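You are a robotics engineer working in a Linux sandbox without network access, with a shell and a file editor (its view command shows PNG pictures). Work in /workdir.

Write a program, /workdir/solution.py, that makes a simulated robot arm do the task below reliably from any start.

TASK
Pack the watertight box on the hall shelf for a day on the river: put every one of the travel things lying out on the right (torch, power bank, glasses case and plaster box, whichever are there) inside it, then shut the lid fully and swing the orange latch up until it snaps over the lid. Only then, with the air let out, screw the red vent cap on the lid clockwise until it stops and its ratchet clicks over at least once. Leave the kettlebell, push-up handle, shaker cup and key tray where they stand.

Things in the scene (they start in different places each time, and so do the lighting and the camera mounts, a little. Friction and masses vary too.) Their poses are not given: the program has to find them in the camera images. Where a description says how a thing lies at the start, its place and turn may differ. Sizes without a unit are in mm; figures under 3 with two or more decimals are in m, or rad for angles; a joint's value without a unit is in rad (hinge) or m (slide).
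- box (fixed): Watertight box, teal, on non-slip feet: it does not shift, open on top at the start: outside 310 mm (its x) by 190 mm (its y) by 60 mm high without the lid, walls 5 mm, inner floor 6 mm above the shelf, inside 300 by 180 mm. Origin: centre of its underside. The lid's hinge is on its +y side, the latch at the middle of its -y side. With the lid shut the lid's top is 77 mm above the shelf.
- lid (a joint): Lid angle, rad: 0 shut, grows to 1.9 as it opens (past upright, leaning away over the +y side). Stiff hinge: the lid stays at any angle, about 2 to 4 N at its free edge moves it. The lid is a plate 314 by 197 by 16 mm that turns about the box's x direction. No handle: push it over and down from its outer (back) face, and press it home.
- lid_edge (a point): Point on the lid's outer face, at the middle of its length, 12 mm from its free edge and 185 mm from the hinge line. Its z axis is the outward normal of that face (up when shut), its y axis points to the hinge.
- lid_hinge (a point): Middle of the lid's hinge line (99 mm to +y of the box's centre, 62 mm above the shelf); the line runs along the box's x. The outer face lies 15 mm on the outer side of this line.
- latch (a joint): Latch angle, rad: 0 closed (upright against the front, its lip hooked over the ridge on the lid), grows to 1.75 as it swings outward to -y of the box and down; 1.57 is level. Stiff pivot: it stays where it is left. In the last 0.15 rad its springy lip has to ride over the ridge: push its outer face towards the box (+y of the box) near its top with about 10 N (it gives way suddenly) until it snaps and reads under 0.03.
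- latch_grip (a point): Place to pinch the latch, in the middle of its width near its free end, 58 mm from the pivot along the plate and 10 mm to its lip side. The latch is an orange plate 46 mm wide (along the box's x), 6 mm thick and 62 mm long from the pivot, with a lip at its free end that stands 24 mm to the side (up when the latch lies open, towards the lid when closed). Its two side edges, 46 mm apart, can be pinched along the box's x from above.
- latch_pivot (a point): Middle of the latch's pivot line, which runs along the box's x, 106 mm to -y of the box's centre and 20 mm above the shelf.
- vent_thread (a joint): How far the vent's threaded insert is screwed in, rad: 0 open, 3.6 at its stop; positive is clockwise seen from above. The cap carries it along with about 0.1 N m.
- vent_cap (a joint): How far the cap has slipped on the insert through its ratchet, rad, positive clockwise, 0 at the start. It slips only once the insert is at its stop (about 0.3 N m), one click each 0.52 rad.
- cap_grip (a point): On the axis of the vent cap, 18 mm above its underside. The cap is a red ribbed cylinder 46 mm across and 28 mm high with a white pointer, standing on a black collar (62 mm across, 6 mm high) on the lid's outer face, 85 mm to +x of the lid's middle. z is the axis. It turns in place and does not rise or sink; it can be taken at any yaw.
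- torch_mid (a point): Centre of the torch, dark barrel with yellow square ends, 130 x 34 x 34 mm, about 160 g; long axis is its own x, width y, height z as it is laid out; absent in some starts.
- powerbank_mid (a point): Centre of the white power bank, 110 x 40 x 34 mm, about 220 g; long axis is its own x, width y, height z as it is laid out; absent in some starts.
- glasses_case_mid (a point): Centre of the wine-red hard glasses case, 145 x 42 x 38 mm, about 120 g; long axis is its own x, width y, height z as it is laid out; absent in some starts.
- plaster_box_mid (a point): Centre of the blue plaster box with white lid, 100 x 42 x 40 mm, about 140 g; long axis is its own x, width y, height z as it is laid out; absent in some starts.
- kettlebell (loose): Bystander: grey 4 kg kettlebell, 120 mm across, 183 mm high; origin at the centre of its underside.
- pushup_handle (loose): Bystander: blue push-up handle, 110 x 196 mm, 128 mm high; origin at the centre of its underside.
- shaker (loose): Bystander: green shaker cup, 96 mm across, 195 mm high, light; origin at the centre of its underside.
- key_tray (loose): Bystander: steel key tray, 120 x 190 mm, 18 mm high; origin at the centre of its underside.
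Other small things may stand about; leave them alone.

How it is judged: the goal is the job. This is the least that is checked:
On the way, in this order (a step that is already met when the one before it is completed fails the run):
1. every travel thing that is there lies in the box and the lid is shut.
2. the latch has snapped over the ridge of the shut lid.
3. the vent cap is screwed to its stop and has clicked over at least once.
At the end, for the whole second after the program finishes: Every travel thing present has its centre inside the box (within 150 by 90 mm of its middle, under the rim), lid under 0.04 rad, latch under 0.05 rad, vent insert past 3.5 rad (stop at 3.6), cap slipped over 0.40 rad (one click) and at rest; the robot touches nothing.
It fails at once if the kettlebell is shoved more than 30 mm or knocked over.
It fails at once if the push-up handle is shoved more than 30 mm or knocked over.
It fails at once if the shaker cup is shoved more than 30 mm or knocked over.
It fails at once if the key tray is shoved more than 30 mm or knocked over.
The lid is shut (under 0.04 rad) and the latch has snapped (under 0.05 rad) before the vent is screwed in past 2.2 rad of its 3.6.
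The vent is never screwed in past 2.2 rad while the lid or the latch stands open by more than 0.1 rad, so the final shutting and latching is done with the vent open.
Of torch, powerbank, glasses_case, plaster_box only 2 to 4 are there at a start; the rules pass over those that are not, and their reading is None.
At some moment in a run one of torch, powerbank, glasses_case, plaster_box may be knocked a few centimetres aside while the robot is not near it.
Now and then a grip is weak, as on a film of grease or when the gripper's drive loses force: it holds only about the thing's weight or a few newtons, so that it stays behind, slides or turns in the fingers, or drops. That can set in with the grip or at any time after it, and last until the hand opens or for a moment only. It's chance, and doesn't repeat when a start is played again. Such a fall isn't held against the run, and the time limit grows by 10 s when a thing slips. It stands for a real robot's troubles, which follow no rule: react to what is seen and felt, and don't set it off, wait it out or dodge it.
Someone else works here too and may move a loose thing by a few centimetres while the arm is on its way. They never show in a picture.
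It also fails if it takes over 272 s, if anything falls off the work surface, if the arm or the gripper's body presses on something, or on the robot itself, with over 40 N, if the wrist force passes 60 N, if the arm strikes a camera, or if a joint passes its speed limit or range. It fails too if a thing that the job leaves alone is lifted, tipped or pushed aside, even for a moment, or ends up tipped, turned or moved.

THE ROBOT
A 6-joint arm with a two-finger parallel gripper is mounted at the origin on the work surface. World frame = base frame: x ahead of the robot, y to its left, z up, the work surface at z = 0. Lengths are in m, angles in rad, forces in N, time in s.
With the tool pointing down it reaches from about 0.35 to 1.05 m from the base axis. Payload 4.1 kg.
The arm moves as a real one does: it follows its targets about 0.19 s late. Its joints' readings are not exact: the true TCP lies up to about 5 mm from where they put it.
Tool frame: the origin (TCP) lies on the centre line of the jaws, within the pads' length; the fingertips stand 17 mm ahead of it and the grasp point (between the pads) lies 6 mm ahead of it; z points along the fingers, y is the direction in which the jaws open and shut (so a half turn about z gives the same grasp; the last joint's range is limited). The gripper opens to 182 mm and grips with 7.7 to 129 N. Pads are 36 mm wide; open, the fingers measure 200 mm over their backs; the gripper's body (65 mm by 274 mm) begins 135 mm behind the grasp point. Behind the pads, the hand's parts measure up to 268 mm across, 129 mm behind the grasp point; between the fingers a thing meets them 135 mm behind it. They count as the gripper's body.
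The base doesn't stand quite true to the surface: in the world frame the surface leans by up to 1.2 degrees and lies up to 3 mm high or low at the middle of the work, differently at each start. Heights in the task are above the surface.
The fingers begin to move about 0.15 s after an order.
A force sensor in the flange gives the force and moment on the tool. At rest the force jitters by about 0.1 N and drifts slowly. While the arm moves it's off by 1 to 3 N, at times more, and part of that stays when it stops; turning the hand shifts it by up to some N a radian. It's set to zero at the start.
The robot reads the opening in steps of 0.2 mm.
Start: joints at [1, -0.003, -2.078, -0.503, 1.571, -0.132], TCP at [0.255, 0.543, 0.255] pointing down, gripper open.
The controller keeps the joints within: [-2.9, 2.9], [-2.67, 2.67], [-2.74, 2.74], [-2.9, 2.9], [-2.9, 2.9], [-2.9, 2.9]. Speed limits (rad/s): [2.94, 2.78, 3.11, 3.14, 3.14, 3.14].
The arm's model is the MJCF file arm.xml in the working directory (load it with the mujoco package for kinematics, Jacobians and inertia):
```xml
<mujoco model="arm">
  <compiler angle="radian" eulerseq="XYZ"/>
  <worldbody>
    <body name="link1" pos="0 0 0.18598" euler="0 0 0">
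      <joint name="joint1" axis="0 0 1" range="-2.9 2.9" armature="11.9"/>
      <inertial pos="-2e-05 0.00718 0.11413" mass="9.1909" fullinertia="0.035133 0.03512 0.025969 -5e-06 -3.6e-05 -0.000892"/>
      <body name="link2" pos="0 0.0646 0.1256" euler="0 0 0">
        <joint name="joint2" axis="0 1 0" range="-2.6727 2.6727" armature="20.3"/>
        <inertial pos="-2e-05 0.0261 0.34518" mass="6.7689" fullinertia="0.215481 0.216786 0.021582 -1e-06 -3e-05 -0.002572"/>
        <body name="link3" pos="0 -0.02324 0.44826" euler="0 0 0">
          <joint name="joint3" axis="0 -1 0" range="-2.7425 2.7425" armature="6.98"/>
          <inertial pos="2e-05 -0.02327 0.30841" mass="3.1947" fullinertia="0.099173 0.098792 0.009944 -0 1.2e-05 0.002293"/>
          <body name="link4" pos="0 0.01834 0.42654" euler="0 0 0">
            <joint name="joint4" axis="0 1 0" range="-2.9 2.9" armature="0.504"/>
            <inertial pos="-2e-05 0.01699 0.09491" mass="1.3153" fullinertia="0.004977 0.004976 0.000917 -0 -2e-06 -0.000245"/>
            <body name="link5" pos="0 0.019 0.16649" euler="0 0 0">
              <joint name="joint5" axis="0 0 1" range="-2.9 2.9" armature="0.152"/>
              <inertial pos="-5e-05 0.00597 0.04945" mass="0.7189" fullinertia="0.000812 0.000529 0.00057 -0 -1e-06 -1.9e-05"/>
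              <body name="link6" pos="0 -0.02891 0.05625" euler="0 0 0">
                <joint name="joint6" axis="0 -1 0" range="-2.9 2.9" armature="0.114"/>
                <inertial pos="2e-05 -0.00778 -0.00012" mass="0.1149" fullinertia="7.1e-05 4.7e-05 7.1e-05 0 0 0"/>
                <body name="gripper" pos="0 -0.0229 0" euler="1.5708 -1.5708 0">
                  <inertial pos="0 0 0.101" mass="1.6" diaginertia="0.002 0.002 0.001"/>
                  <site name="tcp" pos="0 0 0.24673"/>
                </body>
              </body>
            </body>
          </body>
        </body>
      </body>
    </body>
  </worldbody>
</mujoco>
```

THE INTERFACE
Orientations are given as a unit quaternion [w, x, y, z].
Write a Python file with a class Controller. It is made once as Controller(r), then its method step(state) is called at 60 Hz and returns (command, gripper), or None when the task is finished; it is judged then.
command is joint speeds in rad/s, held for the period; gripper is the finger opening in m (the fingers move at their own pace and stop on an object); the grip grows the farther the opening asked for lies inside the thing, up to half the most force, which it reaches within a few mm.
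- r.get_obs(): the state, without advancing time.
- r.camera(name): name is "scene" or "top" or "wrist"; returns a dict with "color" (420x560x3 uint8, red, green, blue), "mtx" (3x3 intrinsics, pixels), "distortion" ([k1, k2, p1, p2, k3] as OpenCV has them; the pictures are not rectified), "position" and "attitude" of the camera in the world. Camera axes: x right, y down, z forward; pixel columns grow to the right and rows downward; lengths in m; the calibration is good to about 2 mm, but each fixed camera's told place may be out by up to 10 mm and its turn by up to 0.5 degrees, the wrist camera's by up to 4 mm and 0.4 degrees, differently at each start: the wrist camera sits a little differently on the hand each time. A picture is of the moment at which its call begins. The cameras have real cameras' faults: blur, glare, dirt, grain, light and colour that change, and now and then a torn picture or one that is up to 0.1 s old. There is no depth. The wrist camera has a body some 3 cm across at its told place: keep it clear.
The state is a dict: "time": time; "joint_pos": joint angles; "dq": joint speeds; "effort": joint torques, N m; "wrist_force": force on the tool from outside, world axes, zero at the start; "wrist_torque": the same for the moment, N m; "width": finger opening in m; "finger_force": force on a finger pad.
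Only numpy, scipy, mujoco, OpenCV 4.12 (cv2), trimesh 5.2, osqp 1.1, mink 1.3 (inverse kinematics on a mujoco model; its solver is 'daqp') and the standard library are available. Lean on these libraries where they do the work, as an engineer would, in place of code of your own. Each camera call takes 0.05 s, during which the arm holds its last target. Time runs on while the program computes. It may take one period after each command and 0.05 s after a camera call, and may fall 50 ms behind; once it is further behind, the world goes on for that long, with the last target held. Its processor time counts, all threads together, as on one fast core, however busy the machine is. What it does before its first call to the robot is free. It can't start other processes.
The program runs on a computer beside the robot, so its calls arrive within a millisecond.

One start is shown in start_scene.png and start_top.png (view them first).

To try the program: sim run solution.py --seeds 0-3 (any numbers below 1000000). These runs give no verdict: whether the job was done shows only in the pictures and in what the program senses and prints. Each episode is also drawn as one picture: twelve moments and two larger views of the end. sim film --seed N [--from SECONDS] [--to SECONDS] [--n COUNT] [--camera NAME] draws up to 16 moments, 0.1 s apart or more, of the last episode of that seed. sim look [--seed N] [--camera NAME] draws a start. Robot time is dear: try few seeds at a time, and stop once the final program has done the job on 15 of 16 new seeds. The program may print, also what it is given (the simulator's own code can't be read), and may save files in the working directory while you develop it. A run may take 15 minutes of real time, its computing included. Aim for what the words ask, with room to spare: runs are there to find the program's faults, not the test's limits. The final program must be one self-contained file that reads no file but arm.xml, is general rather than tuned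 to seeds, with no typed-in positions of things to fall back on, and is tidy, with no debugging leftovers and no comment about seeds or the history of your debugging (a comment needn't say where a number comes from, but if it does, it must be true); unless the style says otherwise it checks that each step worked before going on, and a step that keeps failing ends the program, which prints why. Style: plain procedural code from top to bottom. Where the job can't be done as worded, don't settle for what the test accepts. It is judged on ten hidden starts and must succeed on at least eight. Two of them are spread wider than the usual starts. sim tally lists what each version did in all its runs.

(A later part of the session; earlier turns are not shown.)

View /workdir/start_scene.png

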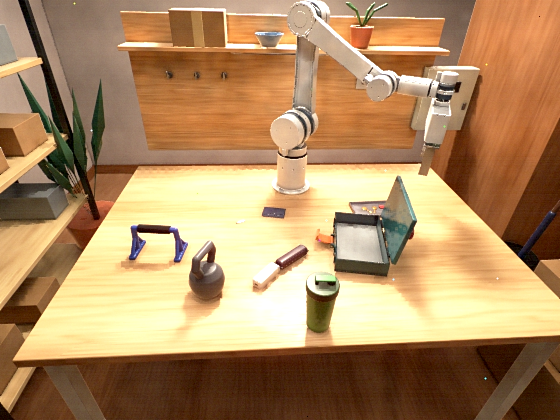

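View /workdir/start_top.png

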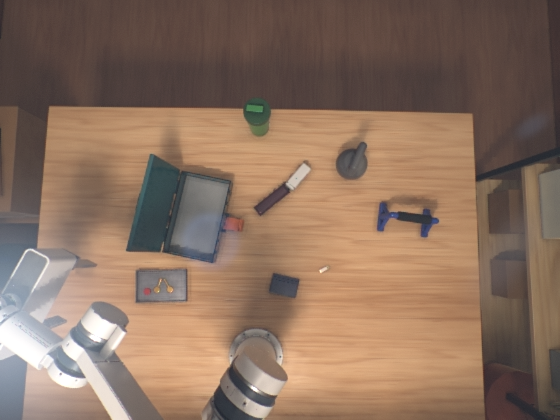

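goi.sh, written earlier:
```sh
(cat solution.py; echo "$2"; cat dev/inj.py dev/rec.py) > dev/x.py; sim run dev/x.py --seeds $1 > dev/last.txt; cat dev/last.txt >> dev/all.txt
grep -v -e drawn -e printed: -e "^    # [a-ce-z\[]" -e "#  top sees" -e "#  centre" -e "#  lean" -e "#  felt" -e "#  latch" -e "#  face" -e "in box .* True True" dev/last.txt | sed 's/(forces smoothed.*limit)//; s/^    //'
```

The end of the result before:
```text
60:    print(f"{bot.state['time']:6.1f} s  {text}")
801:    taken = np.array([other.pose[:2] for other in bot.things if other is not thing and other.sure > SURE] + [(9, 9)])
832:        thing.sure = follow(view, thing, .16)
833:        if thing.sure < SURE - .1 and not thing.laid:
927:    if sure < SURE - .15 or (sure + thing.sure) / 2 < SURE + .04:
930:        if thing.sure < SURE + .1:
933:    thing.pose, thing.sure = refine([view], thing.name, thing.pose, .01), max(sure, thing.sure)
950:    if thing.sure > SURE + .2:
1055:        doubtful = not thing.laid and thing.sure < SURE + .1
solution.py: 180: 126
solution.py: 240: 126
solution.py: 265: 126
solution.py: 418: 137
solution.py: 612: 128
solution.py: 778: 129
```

```bash
cd /workdir && cat > dev/e2.py <<'E'
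import sys; sys.path[:0]=['dev']
import ed,re
from ed import rep
rep('''    if sure < SURE - .15 or (sure + thing.sure) / 2 < SURE + .04:
''','''    borne_out = thing.laid or thing.dropped or (sure + thing.sure) / 2 > SURE + .04
    if sure < SURE - .15 or not borne_out:
''')
rep('''        [side((-.155, -.095), (-.035, -.095), RIM, 0, TEALER, 10), side((.035''','''        [side((-.155, -.095), (-.035, -.095), RIM, 0, TEALER, 10),
         side((.035''')
rep('''TEALER, 10),
         side((.155, -.095), (.155, .095), RIM, 0, TEALER, 12), side(''','''TEALER, 10),
         side((.155, -.095), (.155, .095), RIM, 0, TEALER, 12),
         side(''')
rep('''ORANGER, 5), side((.023''','''ORANGER, 5),
         side((.023''')
rep('''            seen_at = boxes[:, None] - mounts @ view.tool[:2, :2].T
            total = total + map_coordinates(scores.reshape(len(offsets), -1), np.moveaxis((seen_at - offsets[0]) / .002, -1, 0), order=1)
''','''            cells = (boxes[:, None] - mounts @ view.tool[:2, :2].T - offsets[0]) / .002
            total = total + map_coordinates(scores.reshape(len(offsets), -1), np.moveaxis(cells, -1, 0), order=1)
''')
rep('''"""Close on a thing with a set force. False if the force does not come, the jaws shut to under `least` or one is blocked."""''',
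'''"""Grip with a set force. False if the force does not come, the jaws shut to under `least` or one is blocked."""''')
rep('''    for name in [name for name in TRAVEL_THINGS if name not in done] + ["upturned plaster box"] * ("plaster box" in bot.missing):
''','''    names = [name for name in TRAVEL_THINGS if name not in done]
    for name in names + ["upturned plaster box"] * ("plaster box" in bot.missing):
''')
rep('''    parts += [(placed(t.pose, np.vstack(SHAPES[t.name])), .003 * (t.laid and not t.tidy)) for t in bot.things if t is not but]
    parts += [(placed(t.pose, np.vstack(SHAPES[t.name])), .005) for t in bot.bystanders]
''','''    parts += [(np.vstack(parts_of([t])), .003 * (t.laid and not t.tidy)) for t in bot.things if t is not but]
    parts += [(np.vstack(parts_of([t])), .005) for t in bot.bystanders]
''')
rep('''(-.009, .009), .03)], 2 * np.pi),''','''(-.009, .009), .03)],
        2 * np.pi),''')
ed.save()
E
python dev/e2.py; awk 'length>125{print FILENAME": "FNR": "length}' solution.py; sh goi.sh 24-26 "_WHICH=(1,3);_WHEN=(0.0,3.0);_MODES=['weak']"; python dev/chk.py
```

```text
solution.py: 269: 126
seed 24: ran (230.85 s, 8.5 s of it while the program computed)
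  peaks : {'wrist_N': 27.93, 'joint_speed': 0.76}; upsets: ['powerbank knocked at 29.8 s', 'torch was moved 35 mm at 32.7 s']
# dev/w/37611814.pkl
  21.1 s  box at [ 0.5223  0.1116  0.     -0.1747], lid open by 1.63 rad
  28.0 s  lying out: torch, plaster box, power bank
  33.8 s  the torch has been moved
  44.9 s  INJECT weak at [ 0.044 -0.427  0.118]
  46.6 s  the torch slipped out of the fingers
  88.0 s  INJECT weak at [-0.024 -0.268  0.024]
  89.8 s  the plaster box slipped out of the fingers
 150.1 s  lying out: nothing
 150.1 s  in the box: torch, upturned plaster box, power bank
 161.5 s  the lid is shut, its top at 77.3 mm
 228.8 s  giving up: the latch will not close, it stands at 0.38 rad
seed 25: ran (88.23 s, 6.69 s of it while the program computed)
  peaks : {'wrist_N': 48.54, 'joint_speed': 0.69}
# dev/w/39881483.pkl
  21.7 s  box at [0.5817 0.0771 0.     0.2   ], lid open by 1.73 rad
  28.3 s  lying out: plaster box, power bank
  43.8 s  INJECT weak at [-0.215 -0.213  0.115]
  45.5 s  the plaster box slipped out of the fingers
  85.8 s  giving up: there is no room to grip the plaster box and lay it in the box
seed 26: ran (214.3 s, 8.42 s of it while the program computed)
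  peaks : {'wrist_N': 29.0, 'joint_speed': 0.76}; upsets: ['torch knocked at 54.6 s']
# dev/w/40948730.pkl
  21.8 s  box at [0.4393 0.1311 0.     0.0959], lid open by 1.82 rad
  28.4 s  lying out: torch, glasses case, plaster box, power bank
  45.4 s  INJECT weak at [ 0.141 -0.137  0.118]
  46.4 s  the glasses case slipped out of the fingers
  55.6 s  the torch has been moved
  92.0 s  INJECT weak at [ 0.167 -0.376  0.038]
  93.3 s  the power bank slipped out of the fingers
 154.4 s  lying out: nothing
 154.4 s  in the box: torch, plaster box, power bank
 165.4 s  the lid is shut, its top at 77.2 mm
 193.3 s  the latch has snapped
 212.2 s  the cap has turned by 4.95 rad and resisted with 0.27 N m
 212.2 s  done
3 run
24 shaker [0. 0. 0.] push-up handle [-1.  0. -5.] kettlebell [0. 0. 0.]
26 shaker [-1.  1.  0.] push-up handle [0. 0. 0.] kettlebell [0. 1. 0.]
```

```bash
cd /workdir && cat > dev/sh1.py <<'E'
import sys; sys.path[:0]=['dev']
from off import *
P,L=read(sys.argv[1]); t0,t1=map(float,sys.argv[2:4])
P=[p for p in P if t0<=p['t']<=t1]
for p in P: print(round(p['t'],1),p['info']['pose'].round(3),p['info'].get('latch'),[(t['name'][:5],t['pose'].round(3),round(float(t['sure']),2),t['laid']) for t in p['info']['things']])
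sheet(P[:16],sys.argv[4])
E
python dev/sh1.py dev/w/37611814.pkl 160 230 m0.png | cut -c1-90; python dev/sh1.py dev/w/39881483.pkl 25 90 m1.png;  python dev/sh1.py dev/w/40948730.pkl 30 60 m2.png; python dev/lg.py 165 230 dev/w/37611814.pkl
```

View /workdir/m0.png

View /workdir/m.png

View /workdir/m1.png

View /workdir/m2.png

```text
163.5 [ 0.42  -0.007  0.235 -1.746  0.     0.   ] 1.55 [('torch', array([ 0.633,  0.092,  
164.9 [ 0.597 -0.039  0.235 -1.746  0.     0.   ] 1.55 [('torch', array([ 0.633,  0.092,  
176.5 [ 0.42  -0.007  0.235 -1.746  0.     0.   ] 1.6500000000000008 [('torch', array([ 0.
178.0 [ 0.597 -0.039  0.235 -1.746  0.     0.   ] 1.6500000000000008 [('torch', array([ 0.
186.8 [ 0.42  -0.007  0.235 -1.746  0.     0.   ] 0.45 [('torch', array([ 0.633,  0.092,  
188.2 [ 0.597 -0.039  0.235 -1.746  0.     0.   ] 0.45 [('torch', array([ 0.633,  0.092,  
196.9 [ 0.42  -0.007  0.235 -1.746  0.     0.   ] 0.375 [('torch', array([ 0.633,  0.092, 
198.3 [ 0.597 -0.039  0.235 -1.746  0.     0.   ] 0.375 [('torch', array([ 0.633,  0.092, 
207.0 [ 0.42  -0.007  0.235 -1.746  0.     0.   ] 0.375 [('torch', array([ 0.633,  0.092, 
208.5 [ 0.597 -0.039  0.235 -1.746  0.     0.   ] 0.375 [('torch', array([ 0.633,  0.092, 
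217.2 [ 0.42  -0.007  0.235 -1.746  0.     0.   ] 0.375 [('torch', array([ 0.633,  0.092, 
218.7 [ 0.597 -0.039  0.235 -1.746  0.     0.   ] 0.375 [('torch', array([ 0.633,  0.092, 
227.3 [ 0.42  -0.007  0.235 -1.746  0.     0.   ] 0.375 [('torch', array([ 0.633,  0.092, 
228.8 [ 0.597 -0.039  0.235 -1.746  0.     0.   ] 0.375 [('torch', array([ 0.633,  0.092, 
25.4 [ 0.72  -0.283  0.4    0.     0.     0.   ] 1.55 []
26.9 [ 0.55  -0.283  0.4    0.     0.     0.   ] 1.55 []
28.3 [ 0.38  -0.283  0.4    0.     0.     0.   ] 1.55 []
31.6 [ 0.415 -0.174  0.3   -0.424  0.     0.   ] 1.55 [('plast', array([ 0.415, -0.174,  0.   ,  2.718]), 0.9, False), ('power', array([ 0.513, -0.231,  0.   ,  2.233]), 0.89, False)]
33.6 [ 0.39  -0.163  0.115 -0.414  0.     0.   ] 1.55 [('plast', array([ 0.413, -0.173,  0.   ,  2.728]), 0.9, False), ('power', array([ 0.513, -0.231,  0.   ,  2.233]), 0.89, False)]
42.5 [ 0.413 -0.173  0.038 -0.414  0.     0.   ] 1.55 [('plast', array([ 0.413, -0.173,  0.   ,  2.728]), 0.9, False), ('power', array([ 0.513, -0.231,  0.   ,  2.233]), 0.89, False)]
48.8 [ 0.584 -0.01   0.3   -1.178  0.     0.   ] 1.55 [('plast', array([ 0.584, -0.01 ,  0.   , -4.32 ]), 0.9, False), ('power', array([ 0.513, -0.231,  0.   ,  2.233]), 0.89, False)]
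51.1 [ 0.513 -0.231  0.3   -0.909  0.     0.   ] 1.55 [('plast', array([ 0.559, -0.085,  0.   ,  1.94 ]), 0.9, False), ('power', array([ 0.513, -0.231,  0.   ,  2.233]), 0.89, False)]
53.2 [ 0.496 -0.212  0.115 -0.891  0.     0.   ] 1.55 [('plast', array([ 0.559, -0.085,  0.   ,  1.94 ]), 0.9, False), ('power', array([ 0.512, -0.231,  0.   ,  2.251]), 0.91, False)]
62.2 [ 0.512 -0.231  0.038 -0.891  0.     0.   ] 1.55 [('plast', array([ 0.559, -0.085,  0.   ,  1.94 ]), 0.9, False), ('power', array([ 0.512, -0.231,  0.   ,  2.251]), 0.91, False)]
76.7 [ 0.574  0.116  0.3   -1.371  0.     0.   ] 1.55 [('plast', array([ 0.559, -0.085,  0.   ,  1.94 ]), 0.9, False), ('power', array([ 0.688,  0.099,  0.006, -4.512]), 0.91, True)]
78.4 [ 0.559 -0.085  0.3   -1.202  0.     0.   ] 1.55 [('plast', array([ 0.559, -0.085,  0.   ,  1.94 ]), 0.9, False), ('power', array([ 0.688,  0.099,  0.006, -4.512]), 0.92, True)]
80.3 [ 0.574  0.116  0.3   -1.371  0.     0.   ] 1.55 [('plast', array([ 0.558, -0.077,  0.   ,  1.86 ]), 0.9, False), ('power', array([ 0.688,  0.099,  0.006, -4.512]), 0.92, True)]
82.1 [ 0.558 -0.077  0.3   -1.282  0.     0.   ] 1.55 [('plast', array([ 0.558, -0.077,  0.   ,  1.86 ]), 0.9, False), ('power', array([ 0.688,  0.099,  0.006, -4.512]), 0.93, True)]
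84.0 [ 0.574  0.116  0.3   -1.371  0.     0.   ] 1.55 [('plast', array([ 0.559, -0.077,  0.   ,  1.85 ]), 0.9, False), ('power', array([ 0.688,  0.099,  0.006, -4.512]), 0.93, True)]
85.8 [ 0.559 -0.077  0.3   -1.292  0.     0.   ] 1.55 [('plast', array([ 0.559, -0.077,  0.   ,  1.85 ]), 0.9, False), ('power', array([ 0.688,  0.099,  0.006, -4.512]), 0.93, True)]
32.5 [ 0.608 -0.051  0.3    0.126  0.     0.   ] 1.55 [('torch', array([ 0.512, -0.265,  0.   ,  3.498]), 0.92, False), ('glass', array([ 0.608, -0.051,  0.   ,  0.126]), 0.93, False), ('plast', array([ 0.49 , -0.094,  0.   ,  0.434]), 0.73, False), ('power', array([ 0.642, -0.226,  0.   ,  0.129]), 0.87, False)]
34.6 [ 0.584 -0.052  0.115  0.126  0.     0.   ] 1.55 [('torch', array([ 0.512, -0.265,  0.   ,  3.498]), 0.92, False), ('glass', array([ 0.609, -0.049,  0.   ,  0.126]), 0.93, False), ('plast', array([ 0.49 , -0.094,  0.   ,  0.434]), 0.73, False), ('power', array([ 0.642, -0.226,  0.   ,  0.129]), 0.87, False)]
43.5 [ 0.609 -0.049  0.038  0.126  0.     0.   ] 1.55 [('torch', array([ 0.512, -0.265,  0.   ,  3.498]), 0.92, False), ('glass', array([ 0.609, -0.049,  0.   ,  0.126]), 0.93, False), ('plast', array([ 0.49 , -0.094,  0.   ,  0.434]), 0.73, False), ('power', array([ 0.642, -0.226,  0.   ,  0.129]), 0.87, False)]
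49.2 [0.549 0.135 0.3   1.667 0.    0.   ] 1.55 [('torch', array([ 0.512, -0.265,  0.   ,  3.498]), 0.92, False), ('glass', array([0.549, 0.135, 0.   , 1.667]), 0.93, False), ('plast', array([ 0.49 , -0.094,  0.   ,  0.434]), 0.73, False), ('power', array([ 0.642, -0.226,  0.   ,  0.129]), 0.87, False)]
50.6 [0.443 0.091 0.3   1.667 0.    0.   ] 1.55 [('torch', array([ 0.512, -0.265,  0.   ,  3.498]), 0.92, False), ('glass', array([0.563, 0.141, 0.   , 1.586]), 0.93, False), ('plast', array([ 0.49 , -0.094,  0.   ,  0.434]), 0.73, False), ('power', array([ 0.642, -0.226,  0.   ,  0.129]), 0.87, False)]
53.3 [ 0.512 -0.265  0.3    0.357  0.     0.   ] 1.55 [('torch', array([ 0.512, -0.265,  0.   ,  3.498]), 0.92, False), ('glass', array([0.563, 0.141, 0.   , 1.586]), 0.64, False), ('plast', array([ 0.49 , -0.094,  0.   ,  0.434]), 0.73, False), ('power', array([ 0.642, -0.226,  0.   ,  0.129]), 0.87, False)]
55.6 [ 0.49  -0.274  0.115  0.365  0.     0.   ] 1.55 [('torch', array([ 0.513, -0.265,  0.   ,  3.506]), 0.92, False), ('glass', array([0.563, 0.141, 0.   , 1.586]), 0.64, False), ('plast', array([ 0.49 , -0.094,  0.   ,  0.434]), 0.73, False), ('power', array([ 0.642, -0.226,  0.   ,  0.129]), 0.87, False)]
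```

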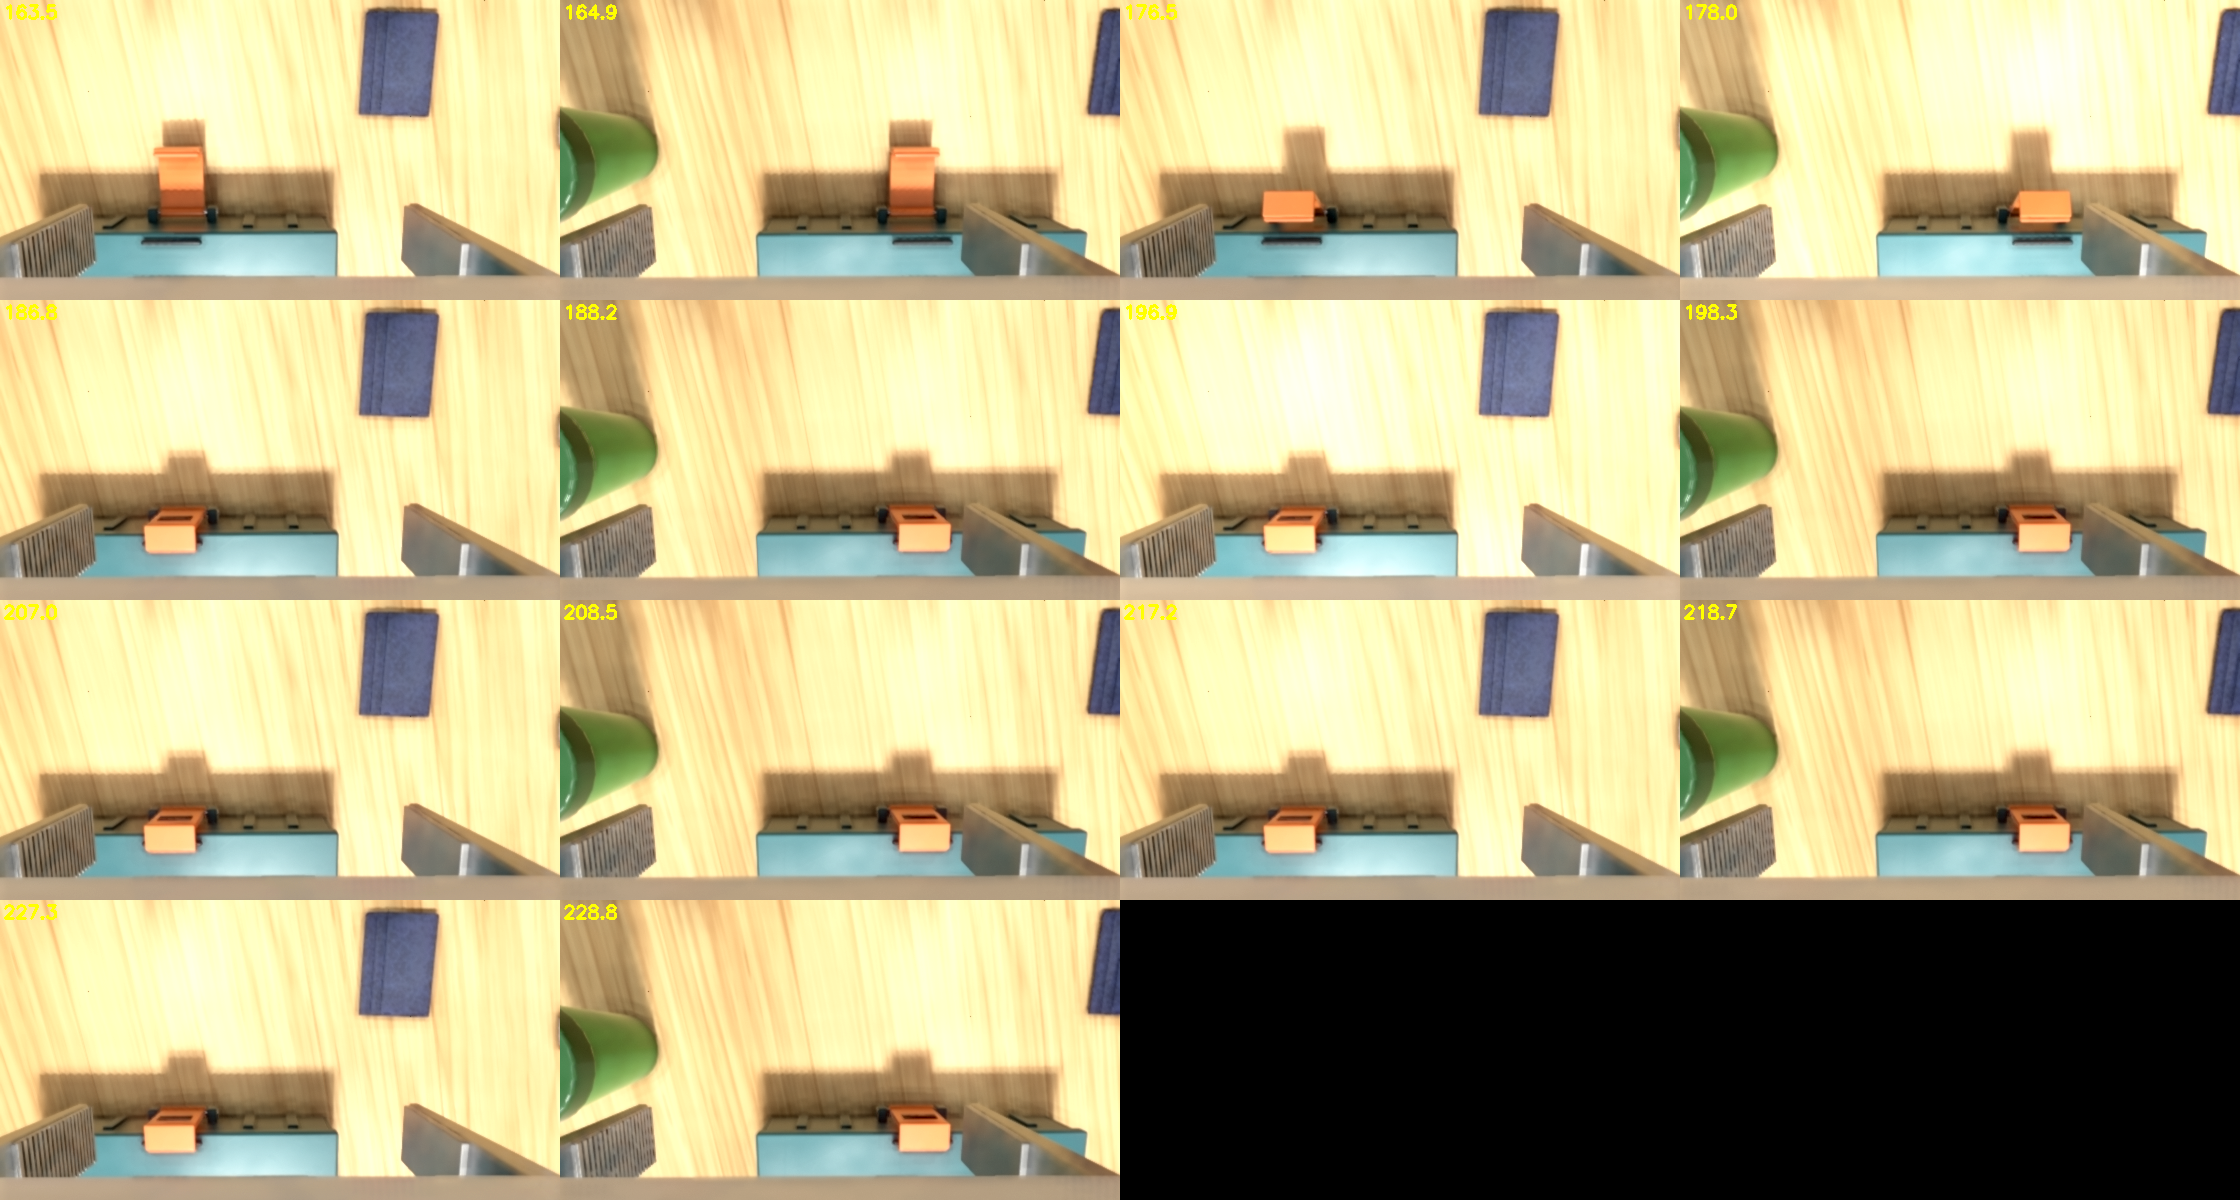

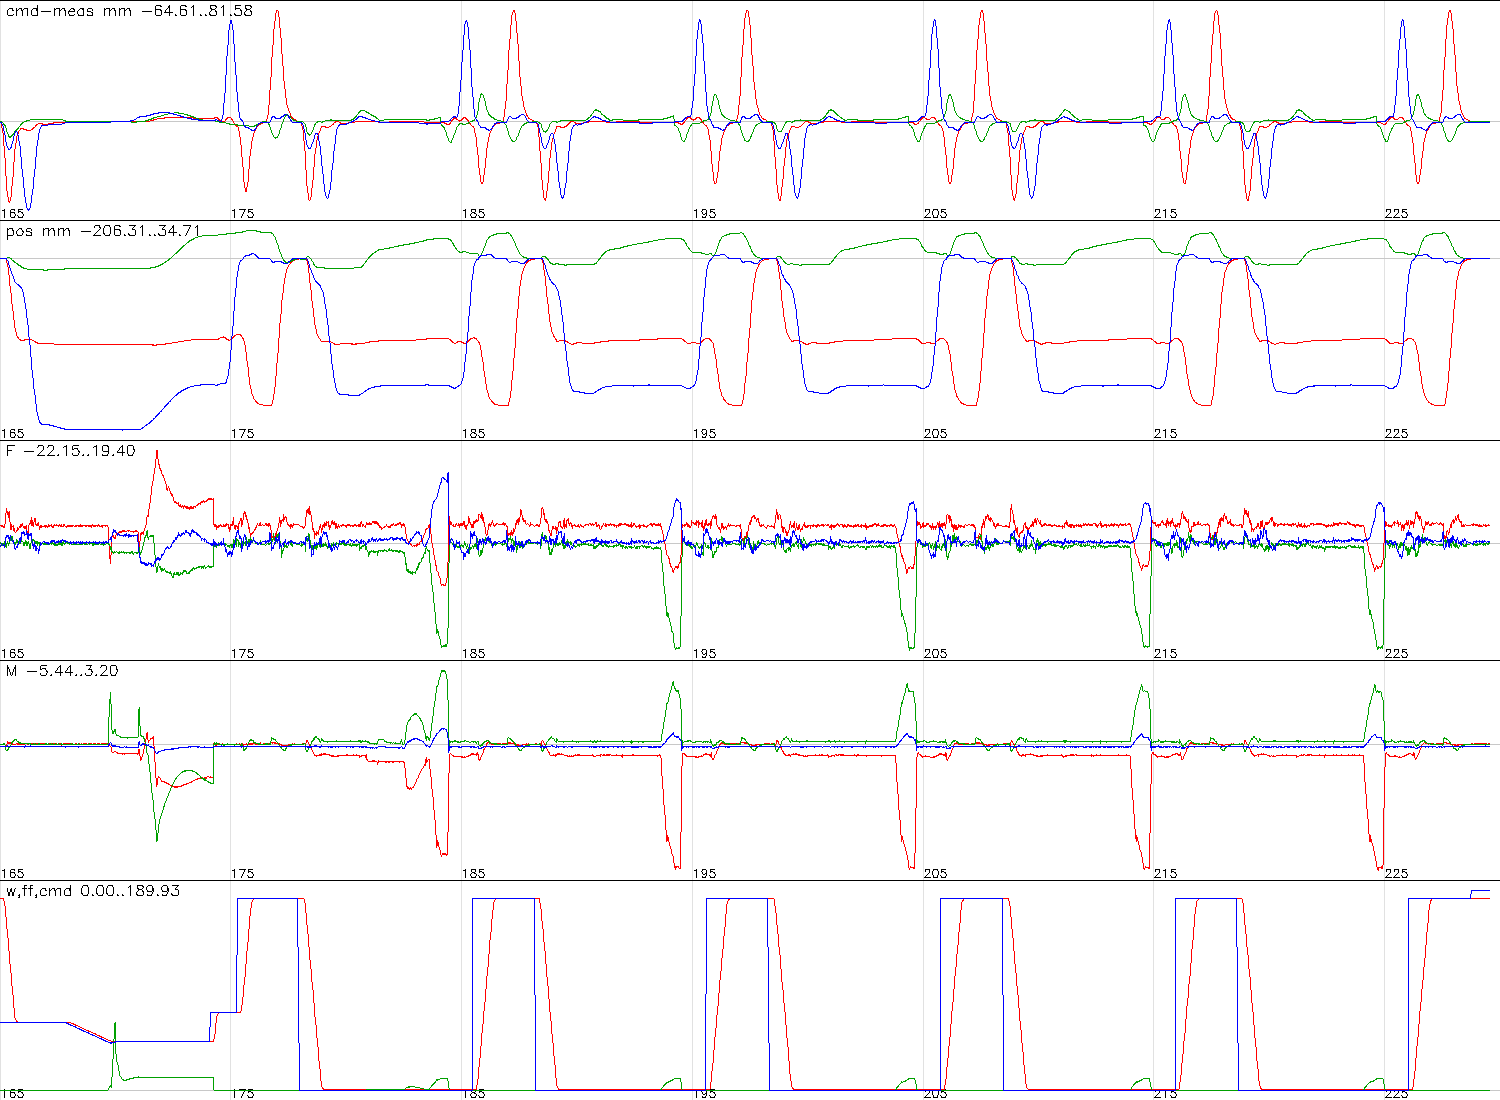

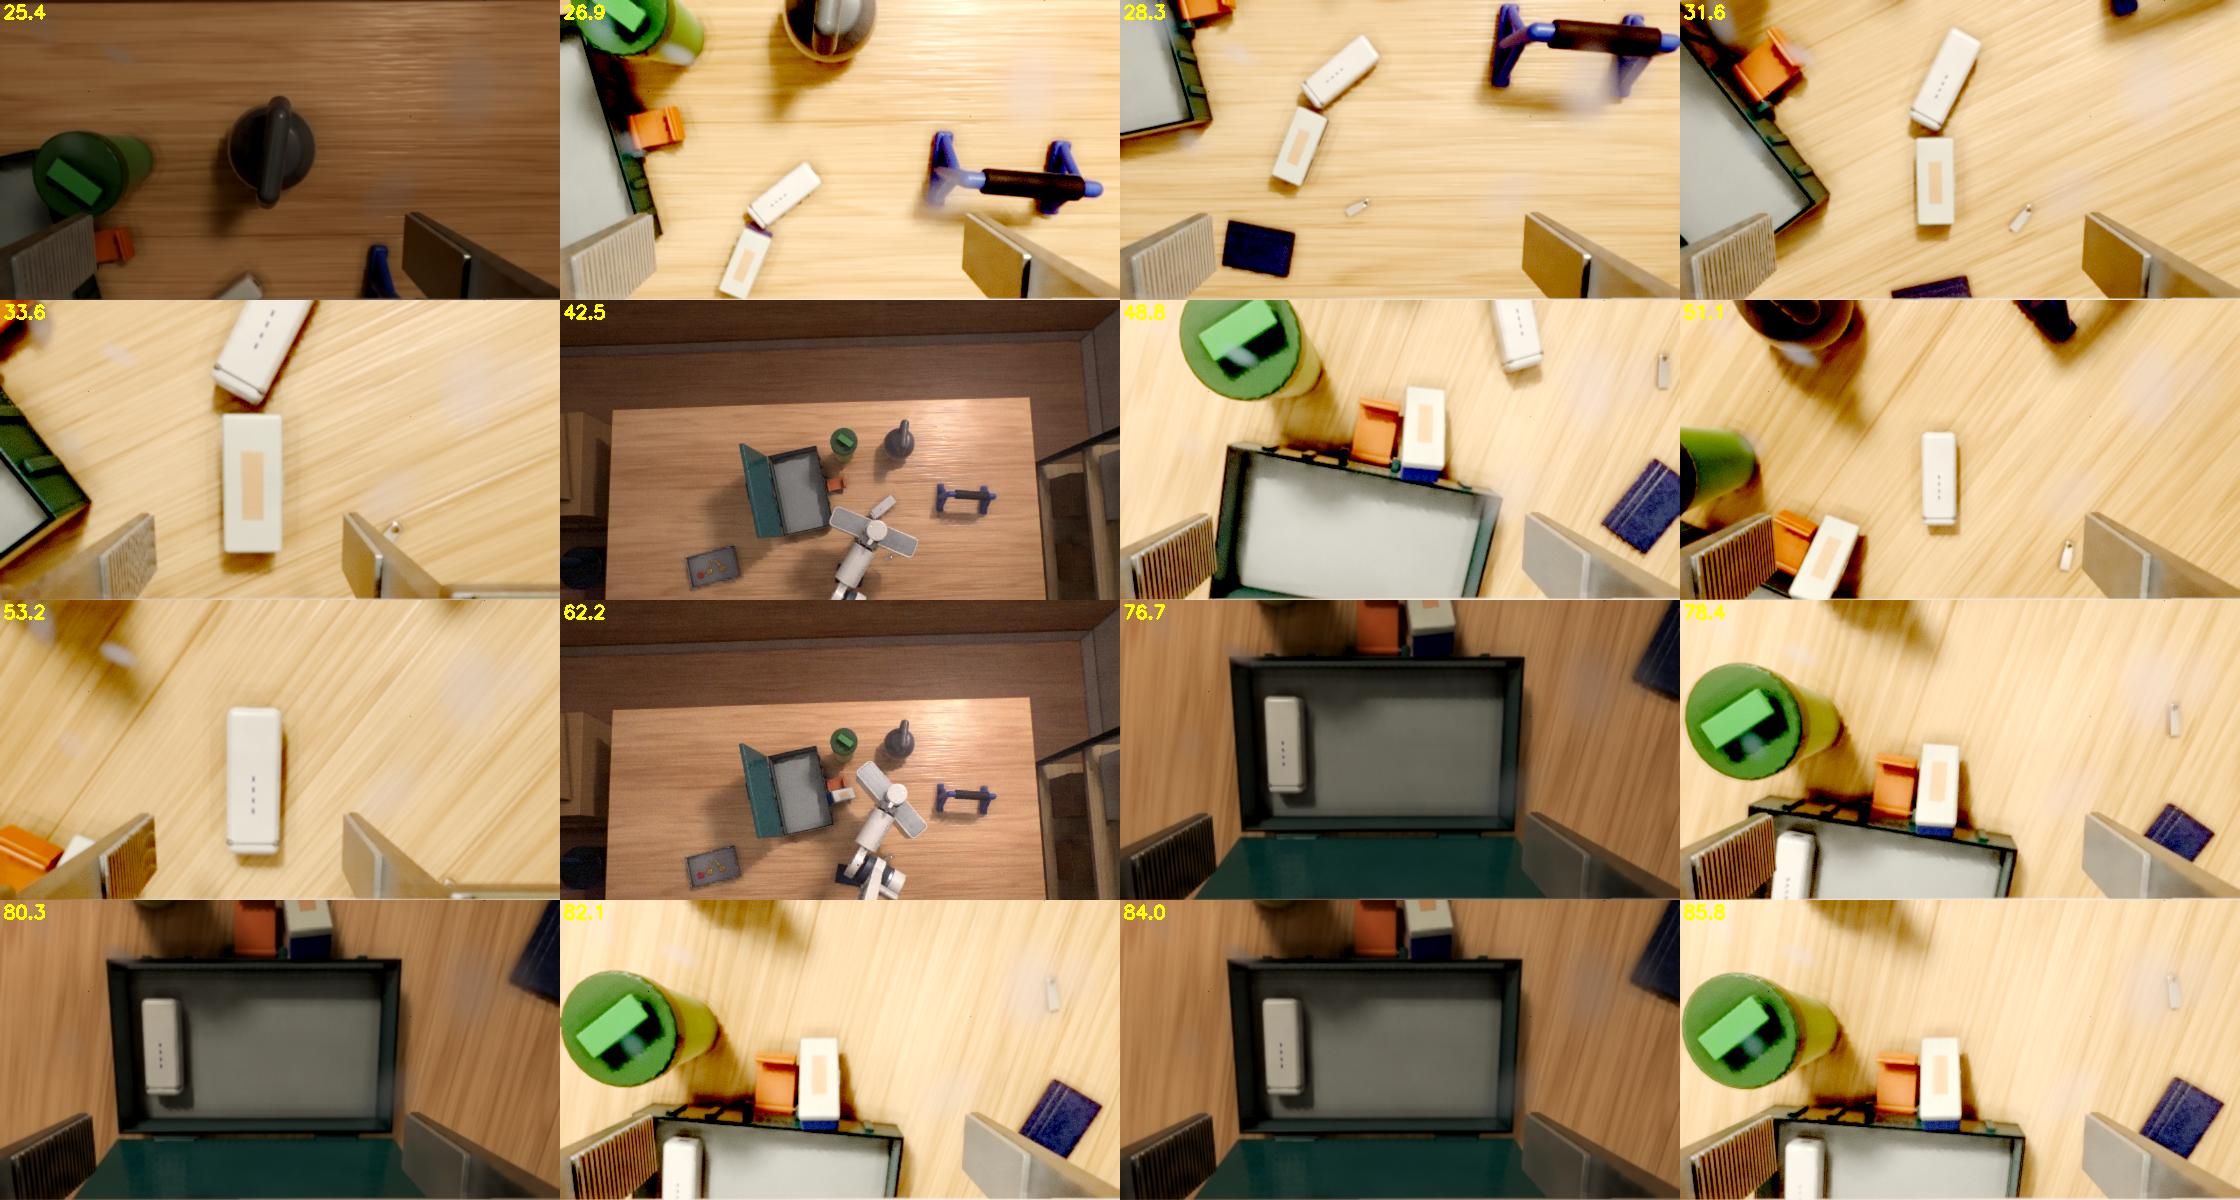

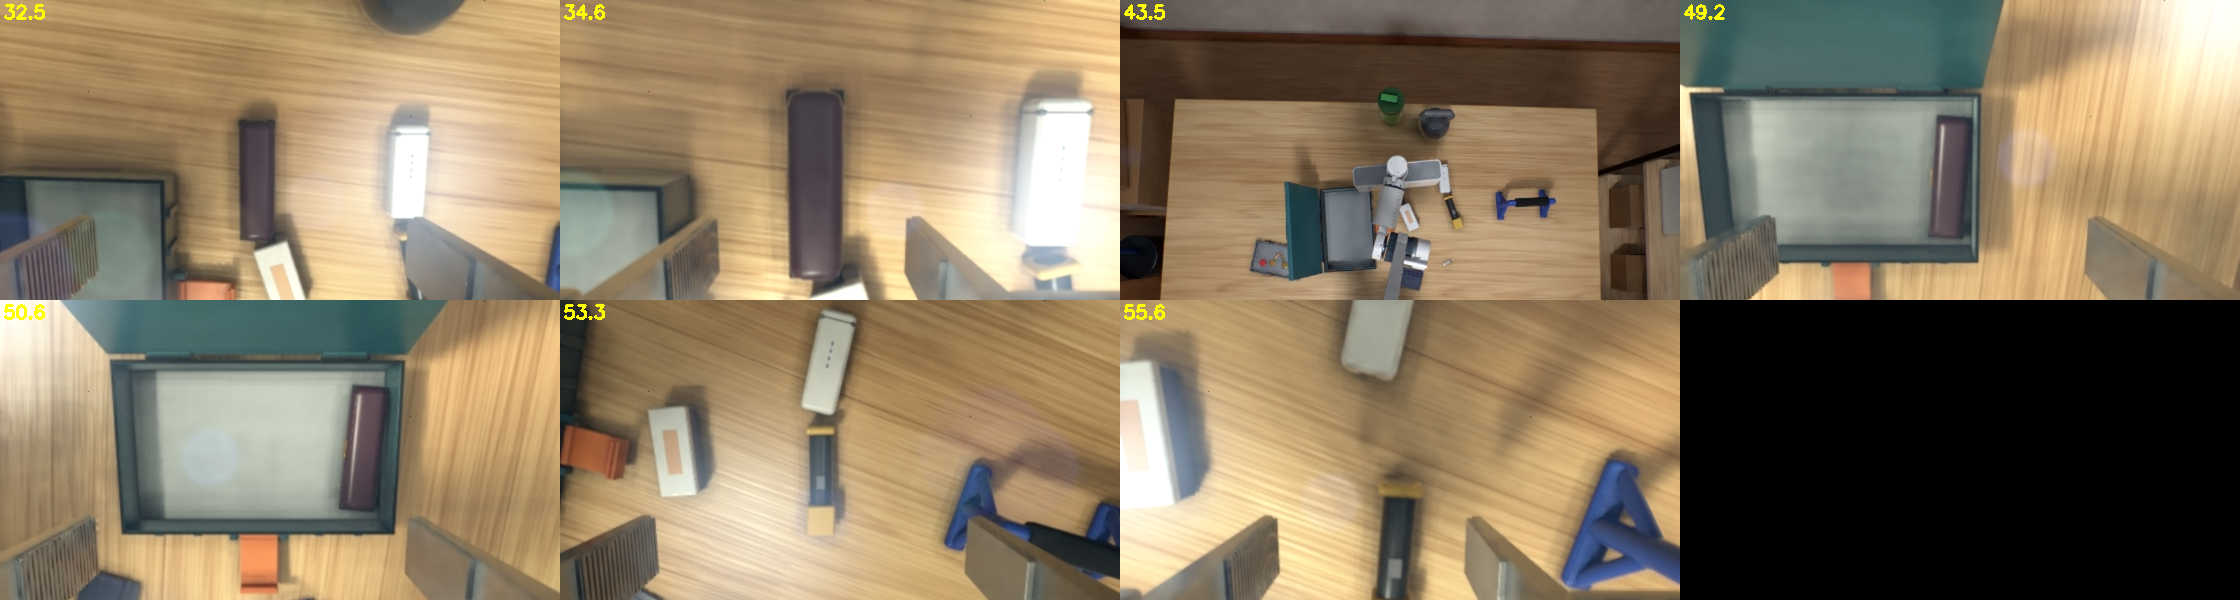

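```bash
cd /workdir && python - <<'E'
import sys; sys.path[:0]=['dev']
from off import *
P,L=read('dev/w/39881483.pkl'); F=np.linalg.norm(L[:,10:13],axis=1); i=F.argmax(); print(L[i,:19])
plot(L,L[i,0]-4,L[i,0]+3)
P,L=read('dev/w/40948730.pkl')
B=[p for p in P if p['t']>56 and abs(p['info']['pose'][2]-.3)<.001 and p['info']['pose'][1]>0]
for p in P:
    if p['t']>56: print(round(p['t'],1),[(t['name'][:5],t['pose'].round(3),round(float(t['sure']),2)) for t in p['info']['things'] if t['name'][0]=='g'])
P,L=read('dev/w/37611814.pkl')
B+=[p for p in P if 30<p['t']<150 and abs(p['info']['pose'][2]-.3)<.001]
sheet(B[:16],'m1.png')
E
```

View /workdir/m.png

View /workdir/m1.png

```text
[ 44.767   0.622   0.036   0.115  -1.153   0.      0.      0.575  -0.019   0.12  -27.337  -1.828  61.283  -0.9    10.111  -0.152   0.042  27.958   0.042]
65.0 [('glass', array([0.563, 0.141, 0.   , 1.586]), 0.64)]
78.5 [('glass', array([0.563, 0.141, 0.   , 1.586]), 0.64)]
81.2 [('glass', array([0.563, 0.141, 0.   , 1.586]), 0.62)]
83.2 [('glass', array([0.563, 0.141, 0.   , 1.586]), 0.62)]
92.2 [('glass', array([0.563, 0.141, 0.   , 1.586]), 0.62)]
96.0 [('glass', array([0.563, 0.141, 0.   , 1.586]), 0.62)]
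97.4 [('glass', array([0.563, 0.141, 0.   , 1.586]), 0.62)]
99.5 [('glass', array([0.563, 0.141, 0.   , 1.586]), 0.62)]
108.7 [('glass', array([0.563, 0.141, 0.   , 1.586]), 0.62)]
122.2 [('glass', array([0.563, 0.141, 0.   , 1.586]), 0.62)]
124.6 []
126.8 []
135.8 []
148.6 []
149.0 []
151.5 []
152.9 []
154.4 []
167.4 []
168.8 []
181.5 []
183.0 []
191.8 []
193.3 []
198.2 []
212.2 []
```

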